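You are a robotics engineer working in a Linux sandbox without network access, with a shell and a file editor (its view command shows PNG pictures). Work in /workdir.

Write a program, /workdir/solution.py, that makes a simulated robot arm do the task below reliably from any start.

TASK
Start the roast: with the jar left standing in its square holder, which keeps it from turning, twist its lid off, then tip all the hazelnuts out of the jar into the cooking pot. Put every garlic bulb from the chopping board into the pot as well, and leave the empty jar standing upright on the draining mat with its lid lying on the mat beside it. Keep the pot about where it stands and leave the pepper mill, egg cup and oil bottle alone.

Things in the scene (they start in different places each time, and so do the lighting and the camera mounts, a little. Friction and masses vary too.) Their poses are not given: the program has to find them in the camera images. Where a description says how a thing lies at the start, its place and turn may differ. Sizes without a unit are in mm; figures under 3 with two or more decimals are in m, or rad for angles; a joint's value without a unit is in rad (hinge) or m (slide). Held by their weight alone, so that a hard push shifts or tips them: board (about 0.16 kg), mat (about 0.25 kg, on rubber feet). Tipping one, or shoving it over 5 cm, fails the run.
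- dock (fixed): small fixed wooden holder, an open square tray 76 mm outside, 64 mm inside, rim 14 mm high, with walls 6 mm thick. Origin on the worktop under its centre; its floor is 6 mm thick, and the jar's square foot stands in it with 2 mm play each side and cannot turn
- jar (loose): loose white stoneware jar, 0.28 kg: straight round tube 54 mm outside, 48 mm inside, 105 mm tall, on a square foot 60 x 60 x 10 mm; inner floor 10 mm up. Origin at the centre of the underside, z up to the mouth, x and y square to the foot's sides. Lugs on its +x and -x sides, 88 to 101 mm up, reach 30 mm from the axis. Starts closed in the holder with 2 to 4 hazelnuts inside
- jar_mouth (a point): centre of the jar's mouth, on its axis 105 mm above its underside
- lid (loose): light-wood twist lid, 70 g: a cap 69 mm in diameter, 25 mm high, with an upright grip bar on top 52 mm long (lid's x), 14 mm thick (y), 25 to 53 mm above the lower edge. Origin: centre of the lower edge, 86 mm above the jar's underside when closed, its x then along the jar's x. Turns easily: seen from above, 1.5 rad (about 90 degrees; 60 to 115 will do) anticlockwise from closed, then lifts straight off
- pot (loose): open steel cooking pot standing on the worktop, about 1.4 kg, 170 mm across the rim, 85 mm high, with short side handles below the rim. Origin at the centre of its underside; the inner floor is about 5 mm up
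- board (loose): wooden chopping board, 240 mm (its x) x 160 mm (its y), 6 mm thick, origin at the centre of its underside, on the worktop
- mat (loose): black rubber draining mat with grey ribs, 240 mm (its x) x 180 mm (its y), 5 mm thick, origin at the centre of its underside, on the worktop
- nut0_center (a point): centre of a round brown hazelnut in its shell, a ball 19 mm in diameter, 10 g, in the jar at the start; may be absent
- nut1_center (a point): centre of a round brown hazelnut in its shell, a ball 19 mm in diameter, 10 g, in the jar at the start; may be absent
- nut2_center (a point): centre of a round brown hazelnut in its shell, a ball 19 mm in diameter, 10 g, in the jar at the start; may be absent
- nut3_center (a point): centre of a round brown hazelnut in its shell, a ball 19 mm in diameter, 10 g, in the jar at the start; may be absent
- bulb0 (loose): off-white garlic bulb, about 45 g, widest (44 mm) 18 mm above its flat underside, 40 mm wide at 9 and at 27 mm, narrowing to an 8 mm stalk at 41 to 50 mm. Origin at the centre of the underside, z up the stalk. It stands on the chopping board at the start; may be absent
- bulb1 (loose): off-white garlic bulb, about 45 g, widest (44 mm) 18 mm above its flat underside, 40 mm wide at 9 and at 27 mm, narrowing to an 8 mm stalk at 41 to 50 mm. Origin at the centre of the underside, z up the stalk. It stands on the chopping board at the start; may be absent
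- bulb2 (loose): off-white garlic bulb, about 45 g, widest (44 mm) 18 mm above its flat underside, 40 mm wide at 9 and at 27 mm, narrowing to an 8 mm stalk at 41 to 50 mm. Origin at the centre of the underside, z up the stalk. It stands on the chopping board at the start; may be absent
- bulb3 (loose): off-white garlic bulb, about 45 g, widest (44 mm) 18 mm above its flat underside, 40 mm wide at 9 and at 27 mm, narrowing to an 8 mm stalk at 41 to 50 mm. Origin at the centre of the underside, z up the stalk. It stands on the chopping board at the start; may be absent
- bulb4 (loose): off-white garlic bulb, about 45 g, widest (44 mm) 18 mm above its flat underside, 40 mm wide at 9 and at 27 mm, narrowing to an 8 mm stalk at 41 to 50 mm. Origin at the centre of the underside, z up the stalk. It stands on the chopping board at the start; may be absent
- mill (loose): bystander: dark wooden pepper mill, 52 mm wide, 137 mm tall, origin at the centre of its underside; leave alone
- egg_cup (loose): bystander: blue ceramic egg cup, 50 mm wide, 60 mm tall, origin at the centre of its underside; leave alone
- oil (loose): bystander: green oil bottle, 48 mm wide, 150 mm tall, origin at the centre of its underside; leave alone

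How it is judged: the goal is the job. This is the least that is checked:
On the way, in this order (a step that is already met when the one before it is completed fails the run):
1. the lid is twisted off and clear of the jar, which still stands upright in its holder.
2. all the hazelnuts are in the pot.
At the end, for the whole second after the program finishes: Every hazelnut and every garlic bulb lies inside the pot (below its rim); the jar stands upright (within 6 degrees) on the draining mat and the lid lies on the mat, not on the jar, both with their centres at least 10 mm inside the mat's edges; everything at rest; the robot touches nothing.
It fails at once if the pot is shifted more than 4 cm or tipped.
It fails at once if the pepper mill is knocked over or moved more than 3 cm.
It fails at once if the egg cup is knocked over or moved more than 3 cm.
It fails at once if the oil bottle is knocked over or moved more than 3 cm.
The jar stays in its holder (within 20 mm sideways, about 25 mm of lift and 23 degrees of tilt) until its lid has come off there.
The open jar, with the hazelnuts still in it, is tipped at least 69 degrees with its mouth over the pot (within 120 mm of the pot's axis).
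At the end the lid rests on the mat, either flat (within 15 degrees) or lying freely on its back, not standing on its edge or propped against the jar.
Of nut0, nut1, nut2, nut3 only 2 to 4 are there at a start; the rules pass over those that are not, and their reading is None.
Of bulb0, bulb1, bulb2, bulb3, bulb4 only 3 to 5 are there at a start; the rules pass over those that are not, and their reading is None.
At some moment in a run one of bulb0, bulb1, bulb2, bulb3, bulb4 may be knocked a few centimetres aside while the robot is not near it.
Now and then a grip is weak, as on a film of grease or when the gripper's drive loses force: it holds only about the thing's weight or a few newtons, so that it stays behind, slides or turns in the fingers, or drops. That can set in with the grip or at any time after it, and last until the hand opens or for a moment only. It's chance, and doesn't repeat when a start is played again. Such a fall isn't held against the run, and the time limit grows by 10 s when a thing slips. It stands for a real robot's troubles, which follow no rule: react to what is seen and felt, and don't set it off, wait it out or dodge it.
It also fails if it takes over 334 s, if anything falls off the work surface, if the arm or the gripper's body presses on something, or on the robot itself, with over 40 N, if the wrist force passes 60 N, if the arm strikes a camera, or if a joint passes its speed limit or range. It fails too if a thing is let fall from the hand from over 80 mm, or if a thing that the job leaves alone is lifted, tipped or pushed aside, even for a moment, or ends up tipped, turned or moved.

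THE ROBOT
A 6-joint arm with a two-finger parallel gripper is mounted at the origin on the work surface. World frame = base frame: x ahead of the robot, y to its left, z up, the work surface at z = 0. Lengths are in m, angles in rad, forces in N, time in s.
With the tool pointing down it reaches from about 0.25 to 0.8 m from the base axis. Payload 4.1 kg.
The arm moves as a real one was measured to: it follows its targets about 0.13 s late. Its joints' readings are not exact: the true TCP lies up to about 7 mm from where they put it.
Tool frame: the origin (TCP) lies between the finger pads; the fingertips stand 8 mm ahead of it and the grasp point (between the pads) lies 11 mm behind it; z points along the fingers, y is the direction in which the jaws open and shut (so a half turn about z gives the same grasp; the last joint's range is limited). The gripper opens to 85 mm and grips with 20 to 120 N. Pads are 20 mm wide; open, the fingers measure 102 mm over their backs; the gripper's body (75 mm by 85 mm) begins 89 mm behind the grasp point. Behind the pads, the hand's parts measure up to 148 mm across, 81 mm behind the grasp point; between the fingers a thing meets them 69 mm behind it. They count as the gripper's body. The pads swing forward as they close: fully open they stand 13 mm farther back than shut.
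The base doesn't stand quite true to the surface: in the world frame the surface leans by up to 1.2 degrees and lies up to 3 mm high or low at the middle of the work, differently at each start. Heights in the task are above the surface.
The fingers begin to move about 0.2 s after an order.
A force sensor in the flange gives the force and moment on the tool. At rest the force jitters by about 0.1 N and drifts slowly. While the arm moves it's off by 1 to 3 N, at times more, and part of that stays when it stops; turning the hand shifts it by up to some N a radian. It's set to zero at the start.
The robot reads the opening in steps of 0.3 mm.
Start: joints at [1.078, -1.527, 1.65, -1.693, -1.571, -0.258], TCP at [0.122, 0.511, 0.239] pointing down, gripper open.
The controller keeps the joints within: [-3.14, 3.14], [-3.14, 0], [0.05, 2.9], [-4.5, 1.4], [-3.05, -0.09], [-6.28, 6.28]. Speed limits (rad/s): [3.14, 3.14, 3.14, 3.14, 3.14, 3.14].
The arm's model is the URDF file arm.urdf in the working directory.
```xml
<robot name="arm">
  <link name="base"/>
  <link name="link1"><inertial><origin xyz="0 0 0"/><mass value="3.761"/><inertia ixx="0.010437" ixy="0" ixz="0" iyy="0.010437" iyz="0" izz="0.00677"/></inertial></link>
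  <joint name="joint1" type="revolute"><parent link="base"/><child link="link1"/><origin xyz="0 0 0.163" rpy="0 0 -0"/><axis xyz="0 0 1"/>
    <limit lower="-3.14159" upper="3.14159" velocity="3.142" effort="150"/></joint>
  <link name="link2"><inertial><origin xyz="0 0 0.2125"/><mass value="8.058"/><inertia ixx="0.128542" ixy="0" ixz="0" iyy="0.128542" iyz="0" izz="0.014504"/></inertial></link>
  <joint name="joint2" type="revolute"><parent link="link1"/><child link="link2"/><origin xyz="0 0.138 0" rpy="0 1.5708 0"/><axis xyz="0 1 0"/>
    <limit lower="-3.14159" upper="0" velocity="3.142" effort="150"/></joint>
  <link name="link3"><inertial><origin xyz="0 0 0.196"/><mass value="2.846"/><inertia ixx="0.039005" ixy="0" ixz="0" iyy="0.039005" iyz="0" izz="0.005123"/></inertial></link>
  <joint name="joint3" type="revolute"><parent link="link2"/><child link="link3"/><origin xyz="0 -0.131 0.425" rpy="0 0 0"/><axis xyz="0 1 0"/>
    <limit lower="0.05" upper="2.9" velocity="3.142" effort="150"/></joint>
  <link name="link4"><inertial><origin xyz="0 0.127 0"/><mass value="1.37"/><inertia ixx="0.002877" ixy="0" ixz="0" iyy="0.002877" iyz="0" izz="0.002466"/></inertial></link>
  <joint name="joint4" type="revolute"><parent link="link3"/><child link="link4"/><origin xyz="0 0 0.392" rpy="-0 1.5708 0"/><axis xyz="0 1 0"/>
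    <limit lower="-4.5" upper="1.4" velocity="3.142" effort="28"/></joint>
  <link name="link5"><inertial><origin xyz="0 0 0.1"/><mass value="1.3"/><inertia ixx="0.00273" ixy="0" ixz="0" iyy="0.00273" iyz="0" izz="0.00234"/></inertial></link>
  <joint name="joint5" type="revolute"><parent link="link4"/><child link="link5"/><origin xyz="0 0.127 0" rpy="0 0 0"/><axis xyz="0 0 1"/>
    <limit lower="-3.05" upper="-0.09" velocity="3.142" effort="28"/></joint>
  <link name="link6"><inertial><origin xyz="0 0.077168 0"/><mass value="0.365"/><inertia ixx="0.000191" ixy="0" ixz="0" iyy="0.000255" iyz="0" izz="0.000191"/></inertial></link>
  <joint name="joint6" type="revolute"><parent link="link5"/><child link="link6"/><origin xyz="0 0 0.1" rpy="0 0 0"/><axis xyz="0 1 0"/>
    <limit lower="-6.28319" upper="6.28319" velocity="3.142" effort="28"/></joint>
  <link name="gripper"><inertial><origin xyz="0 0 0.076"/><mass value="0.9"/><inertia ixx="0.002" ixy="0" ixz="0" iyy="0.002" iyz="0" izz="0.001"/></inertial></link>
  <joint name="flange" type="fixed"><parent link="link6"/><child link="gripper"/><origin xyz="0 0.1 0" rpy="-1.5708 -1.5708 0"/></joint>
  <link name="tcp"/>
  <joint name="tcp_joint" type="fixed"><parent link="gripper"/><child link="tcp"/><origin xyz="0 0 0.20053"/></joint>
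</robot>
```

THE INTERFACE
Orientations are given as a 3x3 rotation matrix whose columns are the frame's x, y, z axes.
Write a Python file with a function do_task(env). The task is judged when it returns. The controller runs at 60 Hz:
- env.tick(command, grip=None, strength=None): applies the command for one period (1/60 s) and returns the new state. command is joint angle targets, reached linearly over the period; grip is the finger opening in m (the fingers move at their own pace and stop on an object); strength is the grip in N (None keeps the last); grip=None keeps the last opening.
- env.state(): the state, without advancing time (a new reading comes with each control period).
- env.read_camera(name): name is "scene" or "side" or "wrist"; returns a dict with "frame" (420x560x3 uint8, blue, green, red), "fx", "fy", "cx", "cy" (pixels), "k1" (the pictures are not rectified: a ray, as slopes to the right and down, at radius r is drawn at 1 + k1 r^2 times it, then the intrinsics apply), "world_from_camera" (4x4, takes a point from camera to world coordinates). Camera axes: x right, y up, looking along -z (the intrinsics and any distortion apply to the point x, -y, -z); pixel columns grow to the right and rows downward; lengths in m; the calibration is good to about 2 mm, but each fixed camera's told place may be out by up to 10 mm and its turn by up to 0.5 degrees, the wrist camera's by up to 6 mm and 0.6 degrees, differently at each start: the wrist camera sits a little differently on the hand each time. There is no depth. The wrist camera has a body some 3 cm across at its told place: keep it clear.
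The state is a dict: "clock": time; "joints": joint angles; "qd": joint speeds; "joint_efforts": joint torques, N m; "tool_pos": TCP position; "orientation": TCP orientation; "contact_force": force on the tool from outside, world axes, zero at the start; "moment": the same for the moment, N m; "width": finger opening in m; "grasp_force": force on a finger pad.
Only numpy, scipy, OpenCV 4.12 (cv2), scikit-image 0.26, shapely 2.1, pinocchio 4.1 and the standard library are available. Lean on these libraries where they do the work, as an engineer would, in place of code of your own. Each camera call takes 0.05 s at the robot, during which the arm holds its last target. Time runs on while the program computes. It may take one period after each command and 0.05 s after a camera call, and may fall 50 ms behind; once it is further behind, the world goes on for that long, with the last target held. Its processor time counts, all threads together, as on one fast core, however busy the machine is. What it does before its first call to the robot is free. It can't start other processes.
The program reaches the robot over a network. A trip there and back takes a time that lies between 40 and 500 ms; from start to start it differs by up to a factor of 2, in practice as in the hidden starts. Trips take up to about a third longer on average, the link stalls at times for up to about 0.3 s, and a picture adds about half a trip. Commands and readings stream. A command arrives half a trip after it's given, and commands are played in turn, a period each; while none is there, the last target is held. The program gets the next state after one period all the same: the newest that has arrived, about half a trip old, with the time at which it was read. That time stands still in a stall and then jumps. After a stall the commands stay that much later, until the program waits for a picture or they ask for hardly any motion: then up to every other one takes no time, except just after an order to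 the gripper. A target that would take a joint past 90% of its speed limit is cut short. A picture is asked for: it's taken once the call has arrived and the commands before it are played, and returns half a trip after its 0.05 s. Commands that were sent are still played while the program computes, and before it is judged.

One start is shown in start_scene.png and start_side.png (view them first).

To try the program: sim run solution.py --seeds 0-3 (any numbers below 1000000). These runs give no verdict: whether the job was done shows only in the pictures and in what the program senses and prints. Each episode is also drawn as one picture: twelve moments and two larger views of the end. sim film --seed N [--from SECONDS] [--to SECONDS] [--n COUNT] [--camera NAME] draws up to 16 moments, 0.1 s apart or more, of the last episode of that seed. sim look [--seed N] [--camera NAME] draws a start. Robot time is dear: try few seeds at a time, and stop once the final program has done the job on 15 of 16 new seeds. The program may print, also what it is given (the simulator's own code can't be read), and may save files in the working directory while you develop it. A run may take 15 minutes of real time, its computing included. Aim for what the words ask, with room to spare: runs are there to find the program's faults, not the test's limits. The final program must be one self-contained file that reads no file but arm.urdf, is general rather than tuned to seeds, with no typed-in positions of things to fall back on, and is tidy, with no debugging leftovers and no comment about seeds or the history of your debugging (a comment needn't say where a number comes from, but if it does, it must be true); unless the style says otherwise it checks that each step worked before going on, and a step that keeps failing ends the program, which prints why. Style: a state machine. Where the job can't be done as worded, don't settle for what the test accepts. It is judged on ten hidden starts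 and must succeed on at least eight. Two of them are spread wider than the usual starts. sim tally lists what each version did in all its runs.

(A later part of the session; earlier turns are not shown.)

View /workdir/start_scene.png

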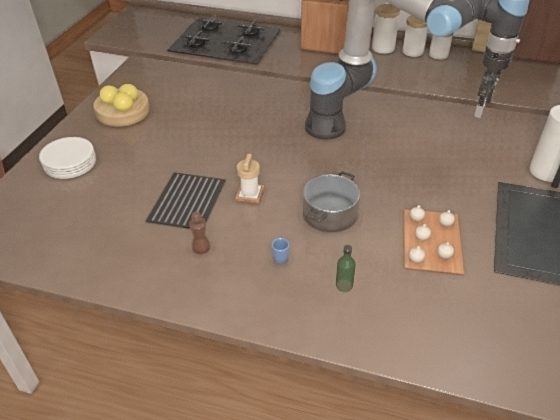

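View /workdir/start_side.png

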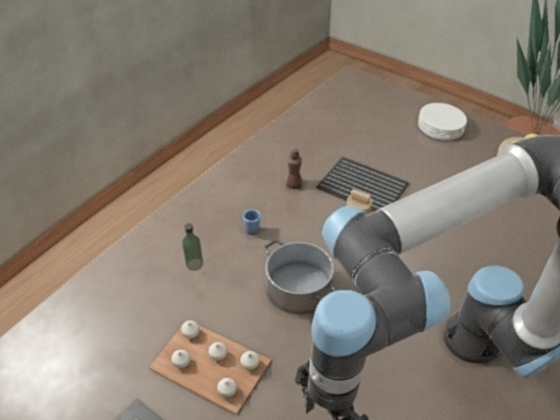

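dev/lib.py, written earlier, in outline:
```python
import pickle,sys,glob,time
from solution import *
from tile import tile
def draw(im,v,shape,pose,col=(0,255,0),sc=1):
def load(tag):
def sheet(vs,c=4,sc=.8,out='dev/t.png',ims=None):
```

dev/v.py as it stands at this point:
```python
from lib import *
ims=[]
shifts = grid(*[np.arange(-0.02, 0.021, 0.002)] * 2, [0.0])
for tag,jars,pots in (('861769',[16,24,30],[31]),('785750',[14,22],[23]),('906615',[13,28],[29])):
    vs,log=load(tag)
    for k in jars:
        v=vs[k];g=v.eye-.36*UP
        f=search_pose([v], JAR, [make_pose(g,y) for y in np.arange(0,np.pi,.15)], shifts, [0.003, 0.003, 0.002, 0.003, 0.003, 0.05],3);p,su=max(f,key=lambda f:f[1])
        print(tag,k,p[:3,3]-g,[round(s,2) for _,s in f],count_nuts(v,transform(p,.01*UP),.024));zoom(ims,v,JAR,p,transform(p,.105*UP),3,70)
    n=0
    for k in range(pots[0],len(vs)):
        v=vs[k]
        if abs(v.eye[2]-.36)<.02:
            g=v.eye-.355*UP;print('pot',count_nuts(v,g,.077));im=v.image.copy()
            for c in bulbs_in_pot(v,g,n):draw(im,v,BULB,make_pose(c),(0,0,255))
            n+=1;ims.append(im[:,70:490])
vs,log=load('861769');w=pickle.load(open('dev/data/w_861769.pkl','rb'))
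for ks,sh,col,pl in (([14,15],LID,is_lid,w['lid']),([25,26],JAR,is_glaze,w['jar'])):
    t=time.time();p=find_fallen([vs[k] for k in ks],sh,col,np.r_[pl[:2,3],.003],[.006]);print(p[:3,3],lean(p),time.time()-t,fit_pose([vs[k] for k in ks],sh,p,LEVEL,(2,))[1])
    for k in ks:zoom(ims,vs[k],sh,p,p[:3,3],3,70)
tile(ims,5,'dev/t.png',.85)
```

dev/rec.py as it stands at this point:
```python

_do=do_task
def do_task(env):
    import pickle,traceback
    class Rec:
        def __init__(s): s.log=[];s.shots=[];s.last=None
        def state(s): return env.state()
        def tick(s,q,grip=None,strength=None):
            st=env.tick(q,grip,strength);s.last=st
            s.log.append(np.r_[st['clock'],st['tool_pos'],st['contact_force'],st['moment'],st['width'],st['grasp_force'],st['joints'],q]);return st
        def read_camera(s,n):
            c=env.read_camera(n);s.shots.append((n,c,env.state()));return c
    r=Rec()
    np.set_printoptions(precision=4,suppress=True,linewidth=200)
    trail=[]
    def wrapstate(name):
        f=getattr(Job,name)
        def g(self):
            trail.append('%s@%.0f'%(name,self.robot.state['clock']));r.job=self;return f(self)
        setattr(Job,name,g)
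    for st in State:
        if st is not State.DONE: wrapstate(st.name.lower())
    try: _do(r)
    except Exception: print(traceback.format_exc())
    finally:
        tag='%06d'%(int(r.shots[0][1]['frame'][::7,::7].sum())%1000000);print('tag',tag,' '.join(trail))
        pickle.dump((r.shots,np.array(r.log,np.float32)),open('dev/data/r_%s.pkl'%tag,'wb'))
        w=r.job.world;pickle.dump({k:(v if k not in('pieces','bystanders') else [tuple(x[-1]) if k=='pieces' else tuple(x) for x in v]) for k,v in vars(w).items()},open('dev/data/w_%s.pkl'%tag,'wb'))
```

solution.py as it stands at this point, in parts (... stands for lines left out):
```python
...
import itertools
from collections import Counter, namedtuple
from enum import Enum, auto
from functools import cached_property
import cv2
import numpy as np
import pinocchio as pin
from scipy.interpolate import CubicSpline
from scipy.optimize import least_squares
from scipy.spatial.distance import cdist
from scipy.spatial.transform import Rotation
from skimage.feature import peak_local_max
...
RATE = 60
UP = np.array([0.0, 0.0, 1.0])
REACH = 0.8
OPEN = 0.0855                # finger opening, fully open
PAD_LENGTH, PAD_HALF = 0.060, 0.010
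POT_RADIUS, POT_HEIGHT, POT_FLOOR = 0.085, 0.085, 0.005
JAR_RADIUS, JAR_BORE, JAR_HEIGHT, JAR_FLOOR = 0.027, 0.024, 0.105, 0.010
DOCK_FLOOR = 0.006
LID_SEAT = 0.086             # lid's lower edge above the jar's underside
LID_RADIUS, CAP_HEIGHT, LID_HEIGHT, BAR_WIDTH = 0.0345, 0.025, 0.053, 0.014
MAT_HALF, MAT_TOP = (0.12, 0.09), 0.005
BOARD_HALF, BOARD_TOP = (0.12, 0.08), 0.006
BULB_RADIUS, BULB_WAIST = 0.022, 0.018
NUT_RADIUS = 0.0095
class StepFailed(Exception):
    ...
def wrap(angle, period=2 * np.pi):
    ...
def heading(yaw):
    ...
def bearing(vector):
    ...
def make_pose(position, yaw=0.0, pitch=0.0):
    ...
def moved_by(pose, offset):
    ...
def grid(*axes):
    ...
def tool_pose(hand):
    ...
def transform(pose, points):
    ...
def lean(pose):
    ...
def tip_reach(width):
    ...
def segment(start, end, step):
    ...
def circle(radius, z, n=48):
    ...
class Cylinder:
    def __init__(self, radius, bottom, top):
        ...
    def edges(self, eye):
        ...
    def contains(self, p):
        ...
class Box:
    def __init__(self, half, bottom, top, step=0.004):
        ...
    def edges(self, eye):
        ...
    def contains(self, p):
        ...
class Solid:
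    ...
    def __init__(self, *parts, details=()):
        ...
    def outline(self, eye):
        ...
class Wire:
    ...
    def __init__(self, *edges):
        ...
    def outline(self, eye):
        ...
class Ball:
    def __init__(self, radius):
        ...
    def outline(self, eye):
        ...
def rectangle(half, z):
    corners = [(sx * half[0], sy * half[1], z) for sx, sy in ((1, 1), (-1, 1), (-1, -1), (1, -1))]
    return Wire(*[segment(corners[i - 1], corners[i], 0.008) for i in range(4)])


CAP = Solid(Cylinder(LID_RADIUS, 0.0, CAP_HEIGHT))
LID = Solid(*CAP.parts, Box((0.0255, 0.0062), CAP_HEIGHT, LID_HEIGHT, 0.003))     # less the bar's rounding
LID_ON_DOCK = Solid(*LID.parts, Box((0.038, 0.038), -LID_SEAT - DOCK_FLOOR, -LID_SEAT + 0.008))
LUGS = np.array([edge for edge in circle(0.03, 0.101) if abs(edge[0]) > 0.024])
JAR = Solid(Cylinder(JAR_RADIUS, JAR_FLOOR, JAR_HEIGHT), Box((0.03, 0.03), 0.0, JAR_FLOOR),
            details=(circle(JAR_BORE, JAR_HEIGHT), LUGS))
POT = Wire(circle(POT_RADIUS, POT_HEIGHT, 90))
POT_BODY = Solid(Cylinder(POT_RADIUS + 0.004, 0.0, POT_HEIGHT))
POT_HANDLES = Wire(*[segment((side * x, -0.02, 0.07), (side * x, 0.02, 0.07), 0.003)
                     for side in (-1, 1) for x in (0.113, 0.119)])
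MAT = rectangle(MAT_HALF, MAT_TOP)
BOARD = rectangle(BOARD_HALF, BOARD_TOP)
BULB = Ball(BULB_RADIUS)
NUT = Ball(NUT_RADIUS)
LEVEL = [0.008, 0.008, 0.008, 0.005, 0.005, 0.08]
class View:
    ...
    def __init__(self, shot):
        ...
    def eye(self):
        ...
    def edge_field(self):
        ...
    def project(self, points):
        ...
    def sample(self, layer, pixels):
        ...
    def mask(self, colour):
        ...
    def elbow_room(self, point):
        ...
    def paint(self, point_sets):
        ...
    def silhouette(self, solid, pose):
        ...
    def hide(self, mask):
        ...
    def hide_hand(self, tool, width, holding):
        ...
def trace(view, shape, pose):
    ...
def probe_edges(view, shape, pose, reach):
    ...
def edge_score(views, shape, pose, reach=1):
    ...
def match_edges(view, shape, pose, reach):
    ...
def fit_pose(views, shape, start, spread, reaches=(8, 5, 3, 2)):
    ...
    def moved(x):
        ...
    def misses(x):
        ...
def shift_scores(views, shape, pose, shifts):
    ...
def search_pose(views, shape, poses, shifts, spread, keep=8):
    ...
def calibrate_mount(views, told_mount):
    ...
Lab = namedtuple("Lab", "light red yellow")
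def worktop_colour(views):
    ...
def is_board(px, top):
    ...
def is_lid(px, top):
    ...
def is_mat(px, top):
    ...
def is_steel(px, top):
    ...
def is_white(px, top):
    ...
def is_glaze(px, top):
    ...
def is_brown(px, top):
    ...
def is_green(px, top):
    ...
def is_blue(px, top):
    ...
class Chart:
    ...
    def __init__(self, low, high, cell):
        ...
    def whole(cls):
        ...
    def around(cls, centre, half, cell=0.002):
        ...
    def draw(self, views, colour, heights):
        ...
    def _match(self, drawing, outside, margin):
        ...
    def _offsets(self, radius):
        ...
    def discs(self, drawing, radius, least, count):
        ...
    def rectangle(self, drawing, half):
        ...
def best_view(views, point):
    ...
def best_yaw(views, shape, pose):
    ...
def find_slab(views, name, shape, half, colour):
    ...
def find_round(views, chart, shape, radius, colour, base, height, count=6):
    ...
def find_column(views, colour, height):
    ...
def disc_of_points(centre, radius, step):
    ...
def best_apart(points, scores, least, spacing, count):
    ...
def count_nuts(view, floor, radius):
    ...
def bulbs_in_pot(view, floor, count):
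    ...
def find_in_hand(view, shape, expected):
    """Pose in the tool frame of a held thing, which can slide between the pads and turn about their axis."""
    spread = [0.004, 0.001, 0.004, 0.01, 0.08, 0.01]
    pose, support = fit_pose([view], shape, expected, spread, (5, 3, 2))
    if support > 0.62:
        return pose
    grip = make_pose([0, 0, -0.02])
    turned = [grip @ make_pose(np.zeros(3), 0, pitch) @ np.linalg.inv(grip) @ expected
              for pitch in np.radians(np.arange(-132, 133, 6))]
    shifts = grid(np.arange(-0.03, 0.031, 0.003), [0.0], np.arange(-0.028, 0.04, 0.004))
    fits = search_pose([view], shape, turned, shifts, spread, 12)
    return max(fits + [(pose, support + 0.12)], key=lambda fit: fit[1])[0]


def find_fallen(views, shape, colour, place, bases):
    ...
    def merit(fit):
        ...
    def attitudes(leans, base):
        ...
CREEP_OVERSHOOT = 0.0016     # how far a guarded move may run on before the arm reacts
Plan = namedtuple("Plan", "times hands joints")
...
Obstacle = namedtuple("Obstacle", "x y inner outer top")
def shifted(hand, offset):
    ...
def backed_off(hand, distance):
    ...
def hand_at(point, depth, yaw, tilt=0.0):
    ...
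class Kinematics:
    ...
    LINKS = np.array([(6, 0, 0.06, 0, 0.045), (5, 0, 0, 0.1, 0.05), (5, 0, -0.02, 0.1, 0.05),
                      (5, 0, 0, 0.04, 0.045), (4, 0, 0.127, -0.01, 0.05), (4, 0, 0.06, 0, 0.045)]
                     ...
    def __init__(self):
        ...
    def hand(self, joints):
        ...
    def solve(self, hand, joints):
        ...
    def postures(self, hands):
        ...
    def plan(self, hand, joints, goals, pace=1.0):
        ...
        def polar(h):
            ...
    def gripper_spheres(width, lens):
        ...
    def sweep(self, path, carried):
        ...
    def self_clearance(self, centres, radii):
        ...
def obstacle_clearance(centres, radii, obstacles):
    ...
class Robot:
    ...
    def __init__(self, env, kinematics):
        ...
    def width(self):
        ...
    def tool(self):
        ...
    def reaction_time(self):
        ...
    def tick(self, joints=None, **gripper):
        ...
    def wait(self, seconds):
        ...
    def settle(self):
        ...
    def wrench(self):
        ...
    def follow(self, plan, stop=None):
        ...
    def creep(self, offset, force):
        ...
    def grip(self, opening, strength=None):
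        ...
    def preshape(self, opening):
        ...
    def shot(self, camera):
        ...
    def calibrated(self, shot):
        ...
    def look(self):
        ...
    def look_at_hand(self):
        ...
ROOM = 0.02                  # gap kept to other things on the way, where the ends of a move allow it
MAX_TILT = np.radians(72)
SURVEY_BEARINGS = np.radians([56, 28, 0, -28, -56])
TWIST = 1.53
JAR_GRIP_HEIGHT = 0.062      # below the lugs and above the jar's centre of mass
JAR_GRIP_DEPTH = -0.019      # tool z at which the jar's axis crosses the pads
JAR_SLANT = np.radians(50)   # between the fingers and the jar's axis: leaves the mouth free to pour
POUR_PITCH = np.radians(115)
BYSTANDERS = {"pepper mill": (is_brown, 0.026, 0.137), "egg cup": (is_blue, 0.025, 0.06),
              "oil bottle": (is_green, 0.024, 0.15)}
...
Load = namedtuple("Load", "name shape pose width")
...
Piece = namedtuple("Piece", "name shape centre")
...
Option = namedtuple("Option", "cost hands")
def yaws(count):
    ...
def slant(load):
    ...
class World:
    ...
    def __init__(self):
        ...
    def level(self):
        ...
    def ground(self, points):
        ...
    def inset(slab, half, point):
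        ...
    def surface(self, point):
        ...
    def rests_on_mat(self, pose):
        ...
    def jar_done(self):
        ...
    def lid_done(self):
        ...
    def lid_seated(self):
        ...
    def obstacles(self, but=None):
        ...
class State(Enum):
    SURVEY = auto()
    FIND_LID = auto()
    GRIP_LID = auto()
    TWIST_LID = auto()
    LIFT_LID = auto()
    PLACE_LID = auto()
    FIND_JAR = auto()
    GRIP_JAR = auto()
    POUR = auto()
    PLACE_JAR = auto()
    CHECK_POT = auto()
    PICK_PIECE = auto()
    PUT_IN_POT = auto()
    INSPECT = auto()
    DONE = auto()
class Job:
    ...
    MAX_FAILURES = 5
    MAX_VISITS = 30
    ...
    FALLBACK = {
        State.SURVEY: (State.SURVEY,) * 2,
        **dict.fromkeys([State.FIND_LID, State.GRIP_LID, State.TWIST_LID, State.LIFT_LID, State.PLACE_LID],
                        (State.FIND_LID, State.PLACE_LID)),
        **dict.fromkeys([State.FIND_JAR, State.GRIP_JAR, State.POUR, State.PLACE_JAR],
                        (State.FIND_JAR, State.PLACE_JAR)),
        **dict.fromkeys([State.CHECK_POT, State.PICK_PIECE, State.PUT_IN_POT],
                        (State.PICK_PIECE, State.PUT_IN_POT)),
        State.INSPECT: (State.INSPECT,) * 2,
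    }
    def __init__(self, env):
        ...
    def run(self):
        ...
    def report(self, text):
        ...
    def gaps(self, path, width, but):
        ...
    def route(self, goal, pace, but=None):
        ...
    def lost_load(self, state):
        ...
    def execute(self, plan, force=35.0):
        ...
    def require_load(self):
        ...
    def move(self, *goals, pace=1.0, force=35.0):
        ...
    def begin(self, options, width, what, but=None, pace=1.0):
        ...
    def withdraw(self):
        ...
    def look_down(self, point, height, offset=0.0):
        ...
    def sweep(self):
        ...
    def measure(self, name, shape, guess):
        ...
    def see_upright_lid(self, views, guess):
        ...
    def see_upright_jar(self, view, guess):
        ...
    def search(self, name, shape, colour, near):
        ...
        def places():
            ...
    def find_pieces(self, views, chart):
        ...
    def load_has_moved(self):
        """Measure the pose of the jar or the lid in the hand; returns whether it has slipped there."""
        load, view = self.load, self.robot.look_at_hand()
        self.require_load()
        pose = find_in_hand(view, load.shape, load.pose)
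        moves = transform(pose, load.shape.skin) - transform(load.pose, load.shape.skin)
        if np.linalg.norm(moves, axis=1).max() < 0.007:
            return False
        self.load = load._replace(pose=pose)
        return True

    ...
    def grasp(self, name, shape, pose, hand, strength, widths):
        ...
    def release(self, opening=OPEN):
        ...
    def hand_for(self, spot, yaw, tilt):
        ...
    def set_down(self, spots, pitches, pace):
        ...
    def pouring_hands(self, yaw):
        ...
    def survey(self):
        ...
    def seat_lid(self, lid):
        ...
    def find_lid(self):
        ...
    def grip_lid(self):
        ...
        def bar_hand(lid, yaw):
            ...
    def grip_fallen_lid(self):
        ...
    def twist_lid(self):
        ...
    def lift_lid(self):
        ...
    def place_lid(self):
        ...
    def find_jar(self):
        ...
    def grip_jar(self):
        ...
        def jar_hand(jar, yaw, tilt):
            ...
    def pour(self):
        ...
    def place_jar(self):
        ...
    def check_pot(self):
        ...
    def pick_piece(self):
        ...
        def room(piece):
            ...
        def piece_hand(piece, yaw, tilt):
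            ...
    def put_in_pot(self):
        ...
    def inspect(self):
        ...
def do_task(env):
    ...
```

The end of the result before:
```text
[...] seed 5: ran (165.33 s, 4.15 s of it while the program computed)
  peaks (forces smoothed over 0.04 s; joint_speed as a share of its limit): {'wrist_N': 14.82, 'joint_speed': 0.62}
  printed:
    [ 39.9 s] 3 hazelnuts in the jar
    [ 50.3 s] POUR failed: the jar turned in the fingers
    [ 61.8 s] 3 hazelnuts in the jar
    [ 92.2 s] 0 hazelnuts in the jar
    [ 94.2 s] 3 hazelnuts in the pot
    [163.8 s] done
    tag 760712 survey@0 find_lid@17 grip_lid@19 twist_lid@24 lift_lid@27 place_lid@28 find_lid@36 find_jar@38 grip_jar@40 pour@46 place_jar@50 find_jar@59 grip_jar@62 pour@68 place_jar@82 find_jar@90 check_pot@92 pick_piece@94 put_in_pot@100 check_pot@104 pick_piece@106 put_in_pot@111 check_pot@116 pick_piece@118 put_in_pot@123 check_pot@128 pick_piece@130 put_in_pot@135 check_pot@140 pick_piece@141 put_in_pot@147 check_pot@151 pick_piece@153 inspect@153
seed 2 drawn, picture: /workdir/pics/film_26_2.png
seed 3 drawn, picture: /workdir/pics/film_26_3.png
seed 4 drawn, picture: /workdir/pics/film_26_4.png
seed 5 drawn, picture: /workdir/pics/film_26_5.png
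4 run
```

```bash
cd /workdir; cat > dev/ends.py <<'E'
from lib import *
ims=[]
for tag in sys.argv[1:]:
    vs,log=load(tag);w=pickle.load(open(f'dev/data/w_{tag}.pkl','rb'));last=vs[-5:]
    pot=[v for v in vs if abs(v.eye[2]-w['pot'][2,3]-.36)<.01 and np.linalg.norm(v.eye[:2]-w['pot'][:2,3])<.02]
    row=[pot[-1].image[:280,130:410].copy() if pot else np.zeros((280,280,3),np.uint8)]
    for k in ('mat','board'):
        v=best_view(last,w[k][:3,3]);x,y=v.project(w[k][:3,3]).astype(int);x=np.clip(x,140,420);y=np.clip(y,140,280);row.append(v.image[y-140:y+140,x-140:x+140])
    cv2.putText(row[0],tag,(2,16),0,.55,(0,255,255),2);ims+=row
tile(ims,6,'dev/t2.png')
E
python dev/ends.py 904350 728034 765386 760712; python dev/lib.py 760712 39 62;python - <<'E'
import sys;sys.path.insert(0,'dev')
from lib import *
vs,log=load('760712');m=(log[:,0]>44)&(log[:,0]<59);print(log[m][::25][:,[0,3,6,10,11]])
E
```

View /workdir/dev/t.png

View /workdir/dev/t2.png

```text
[(14, 39.9), (15, 42.0), (16, 45.5), (17, 49.0), (18, 53.1), (19, 61.7)]
[[44.0083  0.0659  4.4738  0.0495 84.7869]
 [44.4083  0.0659  4.2139  0.0495 84.8936]
 [44.8417  0.0756 -2.6622  0.0495 84.3796]
 [45.5917  0.085  -2.951   0.0495 84.3819]
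 [46.0083  0.0954 -5.2515  0.0495 84.3768]
 [46.425   0.1432 -2.7952  0.0495 84.3801]
 [46.8417  0.1443 -3.9362  0.0495 84.3802]
 [47.2583  0.1444 -4.7688  0.0495 84.366 ]
 [47.675   0.1444 -5.5281  0.0495 84.3434]
 [48.0833  0.1444 -3.1709  0.0495 84.3246]
 [48.5083  0.1444 -2.9016  0.0495 84.3563]
 [49.5333  0.1444 -2.7081  0.0495 84.3798]
 [49.9417  0.1673 -2.7172  0.0495 84.3761]
 [50.4417  0.1843 -2.7703  0.0495 84.3749]
 [50.8583  0.1843 -2.3642  0.0495 84.3545]
 [51.2833  0.1838 -0.5826  0.0495 84.3901]
 [51.7     0.1839 -2.1643  0.0495 84.3896]
 [52.1167  0.1753 -1.0592  0.0495 84.3651]
 [52.525   0.1089 -2.893   0.0495 84.3737]
 [53.2667  0.1001 -1.8361  0.0495 84.3696]
 [53.6917  0.0894 -1.4925  0.0495 84.3668]
 [54.      0.0706 -2.3523  0.0495 84.3686]
 [54.525   0.0701 -2.1405  0.0495 84.3668]
 [54.8417  0.0696 -2.0588  0.0495 84.3677]
 [55.3583  0.0682 -2.7722  0.0495 84.3683]
 [55.7667  0.0667 -2.7615  0.0495 84.3688]
 [56.175   0.0653 -2.8727  0.0495 84.3696]
 [56.6083  0.0636 -1.5517  0.0495 84.3697]
 [57.0083  0.0622 -1.9827  0.0495 84.3685]
 [57.4417  0.0616 10.1201  0.0495 85.6591]
 [57.8583  0.0618 -0.2772  0.0495 84.3943]
 [58.275   0.0618  0.7607  0.0741  0.    ]
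 [58.6917  0.062  -0.1586  0.0855  0.    ]]
```

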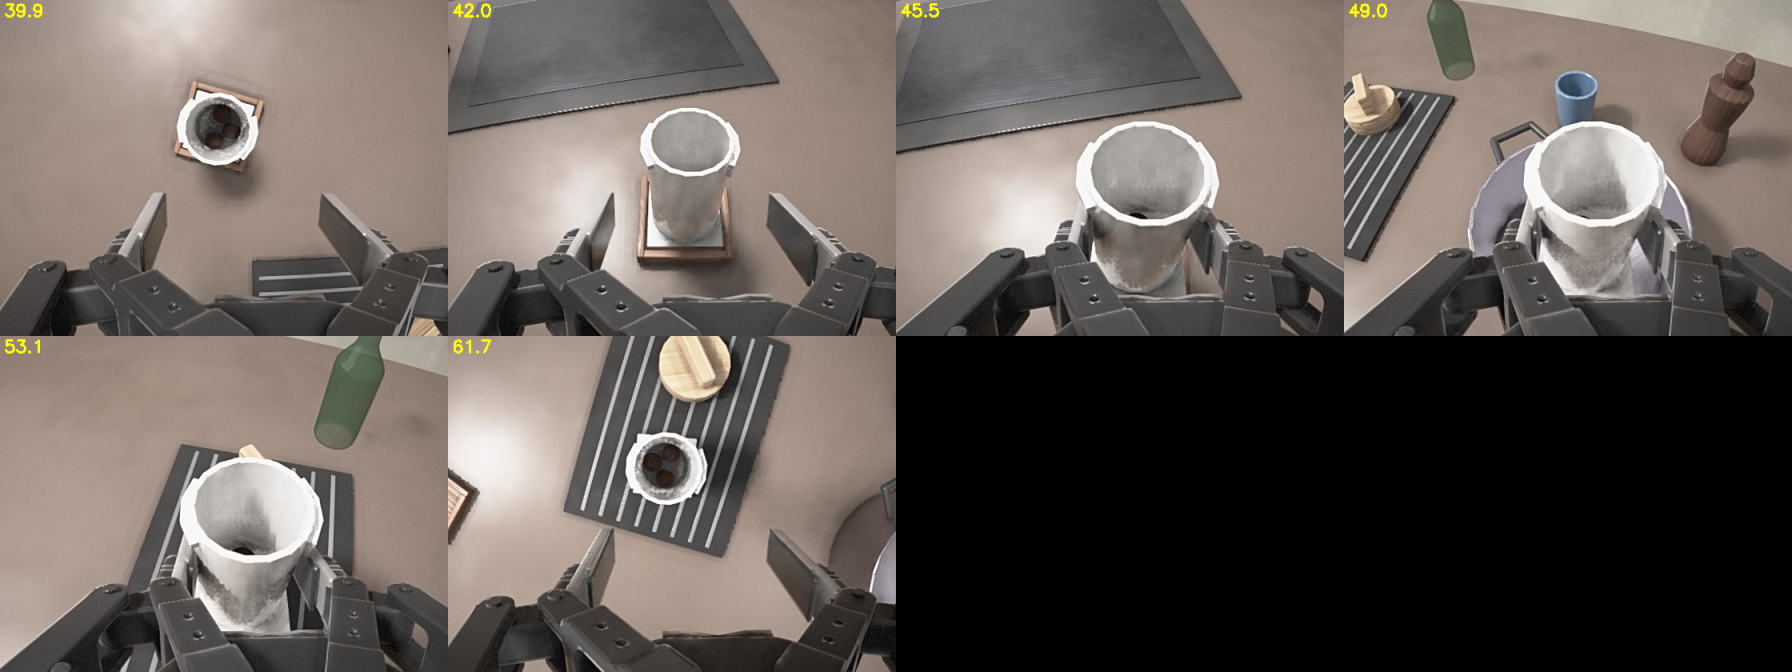

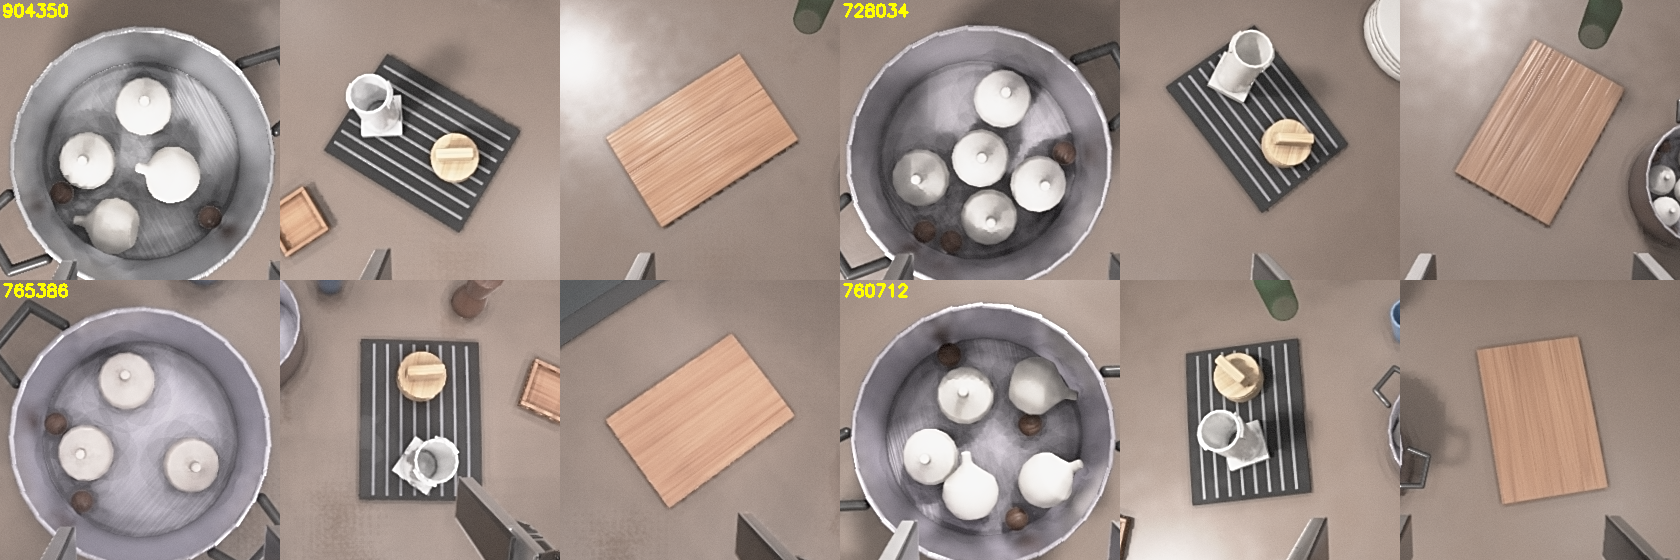

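```bash
cd /workdir; cat > dev/v.py <<'E'
from lib import *
ims=[]
for tag in ('760712','904350','728034','765386','861769'):
    vs,log=load(tag);w=pickle.load(open(f'dev/data/w_{tag}.pkl','rb'));held=None
    for k,v in enumerate(vs):
        wd=log[np.searchsorted(log[:,0],v.t)-1,10]
        if not .045<wd<.06: held=None;continue
        if held is None: 
            jar=fit_pose([vs[k-1]],JAR,moved_by(w['dock'],.006*UP),[.003]*3+[.01,.01,.05])
            if jar[1]<.4: continue
            held=np.linalg.inv(moved_by(v.tool,-.02*UP))@jar[0];print(tag,round(jar[1],2))
        v.pose=np.linalg.inv(v.tool)@v.pose
        s=''
        for sp in ([0.004, 0.001, 0.004, 0.01, 0.08, 0.01],[.002,.001,.002,.005,.01,.01]):
            p,su=fit_pose([v],JAR,held,sp,(5,3,2));s+=' | %.1f mm %.1f deg %.2f'%(np.linalg.norm(transform(p,JAR.skin)-transform(held,JAR.skin),axis=1).max()*1e3,np.degrees(np.arccos(p[:3,2]@held[:3,2])),su)
        print('  ',k,s)
        if tag=='760712':zoom(ims,v,JAR,held,transform(held,.07*UP),3,110)
vs,log=load('904350');w=pickle.load(open(f'dev/data/w_904350.pkl','rb'))
v=[v for v in vs if 66<v.t][0];g=make_pose(v.eye-.36*UP,bearing(w['jar'][:3,0]));shifts = grid(*[np.arange(-0.02, 0.021, 0.002)] * 2, [0.0])
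(p,su),=search_pose([v], JAR, [g], shifts, [0.003, 0.003, 0.002, 0.003, 0.003, 0.05]);print(p[:3,3]-g[:3,3],su,w['jar'][:3,3]-g[:3,3]);zoom(ims,v,JAR,p,transform(p,.1*UP))
tile(ims[:3]+ims[-1:],2,'dev/t.png')
E
python dev/v.py
```

View /workdir/dev/t.png

```text
760712 0.75
   16  | 2.6 mm 0.5 deg 0.73 | 2.1 mm 0.3 deg 0.74
   17  | 1.9 mm 0.3 deg 0.70 | 1.7 mm 0.2 deg 0.71
   18  | 2.2 mm 0.5 deg 0.65 | 1.6 mm 0.3 deg 0.67
904350 0.76
   16  | 2.5 mm 0.6 deg 0.74 | 2.3 mm 0.5 deg 0.74
   17  | 2.0 mm 0.4 deg 0.73 | 1.8 mm 0.4 deg 0.72
   18  | 2.8 mm 0.7 deg 0.71 | 2.5 mm 0.6 deg 0.71
   19  | 2.2 mm 0.6 deg 0.72 | 2.0 mm 0.5 deg 0.72
   20  | 2.8 mm 1.5 deg 0.68 | 2.5 mm 1.3 deg 0.69
   21  | 3.0 mm 1.3 deg 0.76 | 2.6 mm 1.1 deg 0.73
728034 0.76
   16  | 2.7 mm 0.5 deg 0.74 | 2.3 mm 0.4 deg 0.75
   17  | 2.4 mm 0.4 deg 0.71 | 2.1 mm 0.3 deg 0.70
   18  | 2.9 mm 0.6 deg 0.70 | 2.5 mm 0.5 deg 0.69
   19  | 2.7 mm 0.5 deg 0.66 | 2.5 mm 0.5 deg 0.65
   20  | 4.3 mm 2.2 deg 0.76 | 4.0 mm 2.0 deg 0.73
   21  | 4.5 mm 1.9 deg 0.78 | 3.5 mm 1.5 deg 0.76
765386 0.58
   16  | 3.2 mm 1.5 deg 0.60 | 3.4 mm 0.9 deg 0.55
   17  | 4.3 mm 0.7 deg 0.70 | 4.2 mm 0.6 deg 0.71
   18  | 3.8 mm 0.3 deg 0.57 | 3.4 mm 0.2 deg 0.58
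   19  | 3.9 mm 0.2 deg 0.66 | 3.4 mm 0.3 deg 0.62
   20  | 4.2 mm 0.4 deg 0.71 | 3.8 mm 0.3 deg 0.73
   21  | 4.4 mm 0.1 deg 0.67 | 4.2 mm 0.3 deg 0.64
861769 0.85
   18  | 2.0 mm 0.5 deg 0.79 | 1.8 mm 0.4 deg 0.79
   19  | 2.4 mm 0.5 deg 0.71 | 2.2 mm 0.4 deg 0.71
   20  | 2.8 mm 0.7 deg 0.74 | 2.3 mm 0.5 deg 0.72
   21  | 2.2 mm 0.6 deg 0.74 | 1.8 mm 0.5 deg 0.74
   22  | 2.9 mm 1.4 deg 0.69 | 2.4 mm 1.1 deg 0.66
   23  | 2.7 mm 1.1 deg 0.71 | 2.0 mm 0.8 deg 0.71
[-0.0002  0.0003  0.0021] 0.38 [-0.0004 -0.0002  0.0019]
```

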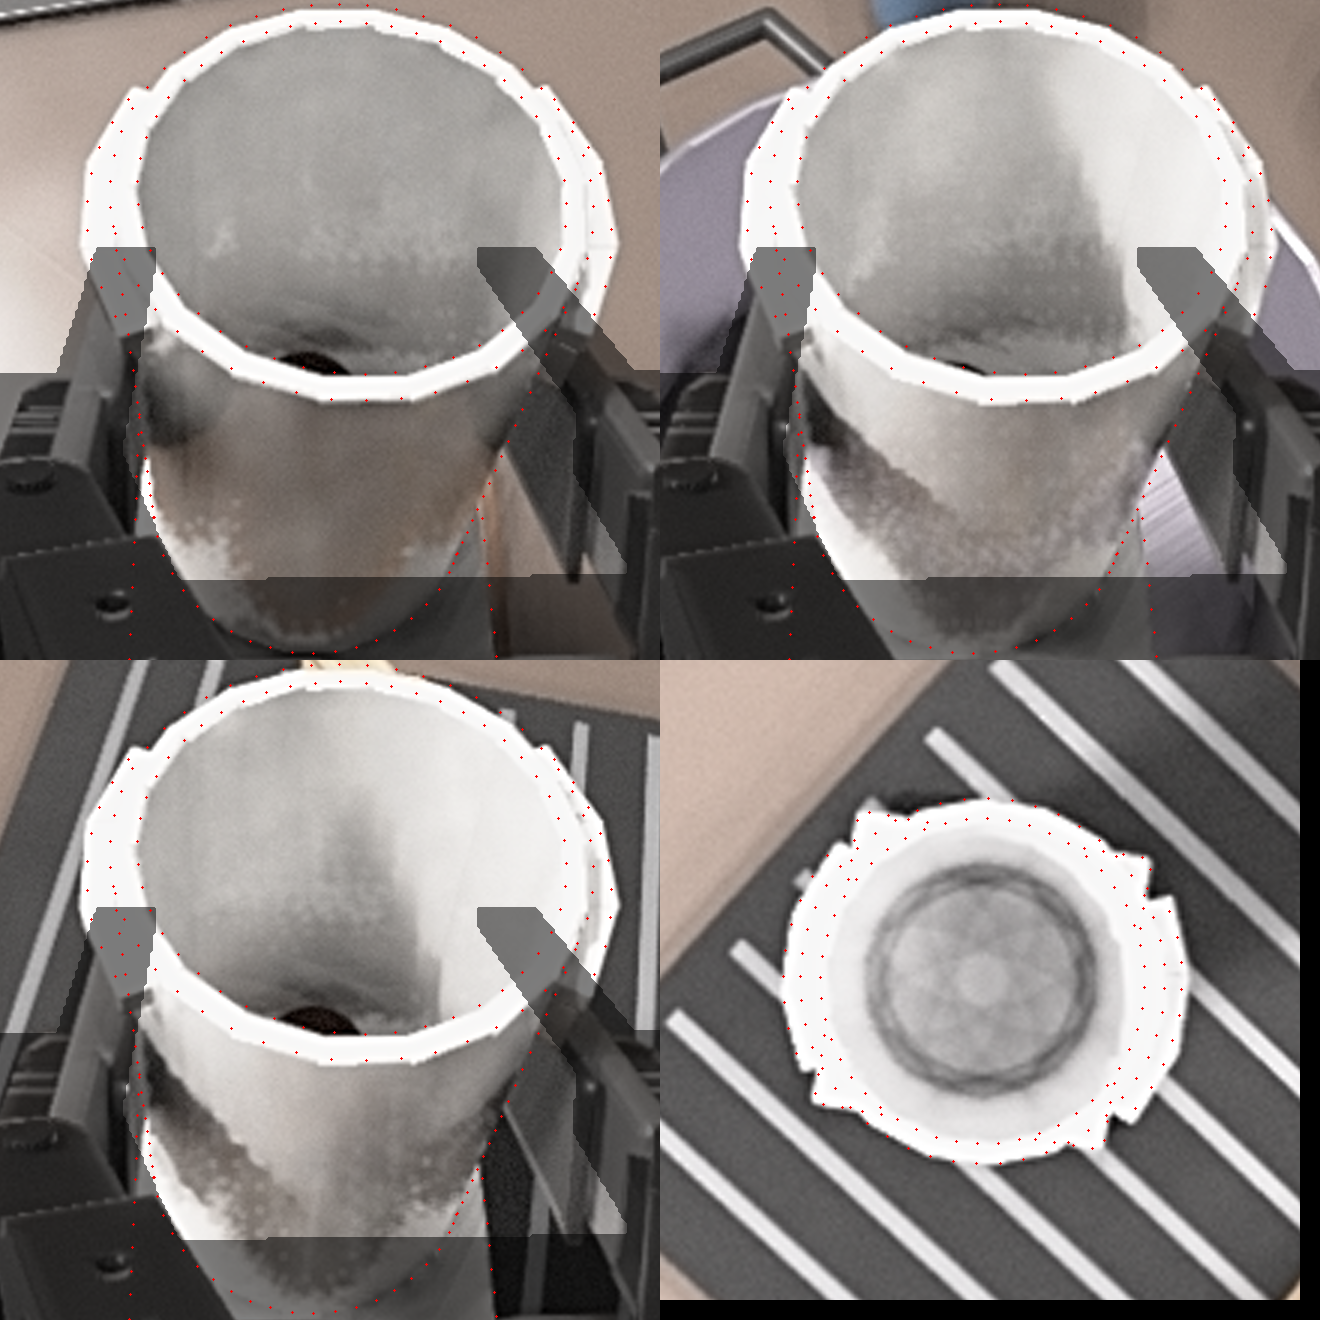

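```bash
cd /workdir; python - <<'E'
s=open('dev/p1_vision.py').read()
a=s.index("LUGS = ");b=s.index("POT = Wire(")
s=s[:a]+'''TUBE = Cylinder(JAR_RADIUS, JAR_FLOOR, JAR_HEIGHT)
TUBE.rims = np.array([e for e in TUBE.rims if e[2] < JAR_HEIGHT or abs(e[0]) < 0.8 * JAR_RADIUS])
LUGS = np.array([e for e in circle(0.0305, 0.101) if abs(e[0]) > 0.024])     # they stand in for the rim there
JAR = Solid(TUBE, Box((0.03, 0.03), 0.0, JAR_FLOOR), details=(circle(JAR_BORE, JAR_HEIGHT), LUGS))
'''+s[b:]
s=s.replace("""    pose, support = fit_pose([view], shape, expected, spread, (5, 3, 2))
    if support > 0.62:
        return pose
""","""    pose, support = max((fit_pose([view], shape, expected, spread, reaches)
                         for reaches in ((3, 2), (5, 3, 2), (9, 6, 4, 2))), key=lambda fit: fit[1])
    if support > 0.6:
        return pose
""")
open('dev/p1_vision.py','w').write(s)
s=open('dev/p3_job.py').read()
s=s.replace("""        if np.linalg.norm(moves, axis=1).max() < 0.007:
            return False
        self.load = load._replace(pose=pose)
        return True
""","""        self.load = load._replace(pose=pose)
        return np.linalg.norm(moves, axis=1).max() > 0.008
""")
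open('dev/p3_job.py','w').write(s)
s=open('dev/rec.py').read()
s=s.replace("""            st=env.tick(q,grip,strength);s.last=st
""","""            s.n+=1
            if grip is not None and grip>0: s.act=None
            for f in FAULTS:
                if len(f)==4 and trail and trail[-1].startswith(f[0]) and sum(t.startswith(f[0]) for t in trail)==f[1] and s.n-s.entry>=f[2]*60 and r.job.load:
                    f.append(1);s.act=[f[3],0,s.last['width']];print('   >> inject',f[:4],'t=%.1f'%s.last['clock'],s.last['tool_pos'])
            if s.act:
                m,k,w=s.act;s.act[1]+=1
                if m=='drop':
                    grip=min(.085,w+.012) if k<30 else 0.0
                    if k>=30:s.act=None
                elif m=='loose':
                    if s.last['grasp_force']>6 and k%2==0 and k>30: s.act[2]+=.00002
                    grip=w+.003
                    if k%60==0:print('     loose',round(grip,4),s.last['width'],round(s.last['grasp_force'],1))
            st=env.tick(q,grip,strength);s.last=st
""").replace("s.last=None","s.last=None;s.n=0;s.entry=0;s.act=None").replace("r.job=self;","r.job=self;r.entry=r.n;")
open('dev/rec.py','w').write(s)
E
cat > dev/build.sh <<'E'
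cd /workdir; cat dev/p0_head.py dev/p1_vision.py dev/p2_motion.py dev/p3_job.py > solution.py; (cat solution.py; echo "FAULTS=${1:-[]}"; cat dev/rec.py) > dev/run.py
E
sh dev/build.sh "[['place_lid',1,1.3,'drop'],['pour',1,1.6,'drop'],['put_in_pot',2,1.2,'drop']]"; sim run dev/run.py --seeds 6-7
```

```text
seed 6: ran (212.2 s, 9.68 s of it while the program computed)
  peaks (forces smoothed over 0.04 s; joint_speed as a share of its limit): {'wrist_N': 13.02, 'joint_speed': 0.63}
  printed:
       >> inject ['place_lid', 1, 1.3, 'drop'] t=30.5 [ 0.5985 -0.1002  0.1738]
    [ 32.4 s] PLACE_LID failed: the lid slipped out of the hand
    [ 61.1 s] found the lid, leaning 133 degrees
    [ 79.6 s] found the lid, leaning 133 degrees
    [ 84.3 s] 3 hazelnuts in the jar
       >> inject ['pour', 1, 1.6, 'drop'] t=91.9 [ 0.6197 -0.0376  0.1534]
    [ 93.2 s] POUR failed: the jar slipped out of the hand
    [100.3 s] found the jar, leaning 1 degrees
    [105.1 s] 3 hazelnuts in the jar
    [141.4 s] found the jar, leaning 0 degrees
    [143.5 s] 0 hazelnuts in the jar
    [145.7 s] 3 hazelnuts in the pot
    [148.5 s] the bulb is not where it was last seen
       >> inject ['put_in_pot', 2, 1.2, 'drop'] t=168.1 [0.5228 0.2556 0.1328]
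    [169.7 s] PUT_IN_POT failed: the bulb slipped out of the hand
    [188.0 s] the bulb is not where it was last seen
    [210.7 s] done
    tag 826580 survey@0 find_lid@19 grip_lid@21 twist_lid@25 lift_lid@28 place_lid@29 find_lid@34 grip_lid@61 lift_lid@67 place_lid@68 find_lid@74 find_jar@80 grip_jar@84 pour@90 find_jar@95 grip_jar@105 pour@114 place_jar@127 find_jar@135 check_pot@144 pick_piece@146 pick_piece@148 put_in_pot@154 check_pot@159 pick_piece@160 put_in_pot@167 pick_piece@172 put_in_pot@178 check_pot@184 pick_piece@186 pick_piece@188 put_in_pot@193 check_pot@198 pick_piece@200 inspect@200
seed 7: ran (155.78 s, 20.7 s of it while the program computed)
  peaks (forces smoothed over 0.04 s; joint_speed as a share of its limit): {'wrist_N': 17.06, 'joint_speed': 0.61}
  printed:
       >> inject ['place_lid', 1, 1.3, 'drop'] t=27.7 [0.5425 0.3794 0.1708]
    [ 28.8 s] PLACE_LID failed: the lid slipped out of the hand
    [ 33.7 s] 4 hazelnuts in the jar
       >> inject ['pour', 1, 1.6, 'drop'] t=40.5 [ 0.5039 -0.0086  0.1448]
    [ 42.4 s] POUR failed: the jar slipped out of the hand
    [ 49.4 s] found the jar, leaning 19 degrees
    [ 49.4 s] GRIP_JAR failed: there is no clear way to the jar
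    [ 63.2 s] found the jar, leaning 91 degrees
    [ 63.2 s] GRIP_JAR failed: there is no clear way to the jar
    [ 73.4 s] 4 hazelnuts in the jar
    [ 84.5 s] GRIP_JAR failed: the jar slid in the fingers
    [ 87.5 s] 4 hazelnuts in the jar
    [116.8 s] 0 hazelnuts in the jar
    [119.0 s] 4 hazelnuts in the pot
    [121.0 s] the bulb is not where it was last seen
       >> inject ['put_in_pot', 2, 1.2, 'drop'] t=137.7 [ 0.4912 -0.1215  0.1245]
    [139.2 s] PUT_IN_POT failed: the bulb slipped out of the hand
    [153.1 s] PICK_PIECE failed: there is no clear way to a bulb
    [154.2 s] PICK_PIECE failed: there is no clear way to a bulb
    [154.2 s] PICK_PIECE failed: there is no clear way to a bulb
    [154.3 s] PICK_PIECE failed: there is no clear way to a bulb
    [154.3 s] PICK_PIECE failed: there is no clear way to a bulb
    [154.3 s] giving up: PICK_PIECE keeps failing
    tag 705182 survey@0 find_lid@17 grip_lid@19 twist_lid@22 lift_lid@25 place_lid@26 find_lid@30 find_jar@32 grip_jar@34 pour@39 find_jar@44 grip_jar@49 find_jar@59 grip_jar@63 find_jar@72 grip_jar@73 find_jar@86 grip_jar@88 pour@95 place_jar@106 find_jar@115 check_pot@117 pick_piece@119 pick_piece@121 put_in_pot@125 check_pot@130 pick_piece@131 put_in_pot@136 pick_piece@141 put_in_pot@146 check_pot@151 pick_piece@153 pick_piece@154 pick_piece@154 pick_piece@154 pick_piece@154
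seed 6 drawn, picture: /workdir/pics/film_28_6.png
seed 7 drawn, picture: /workdir/pics/film_28_7.png
2 run
```

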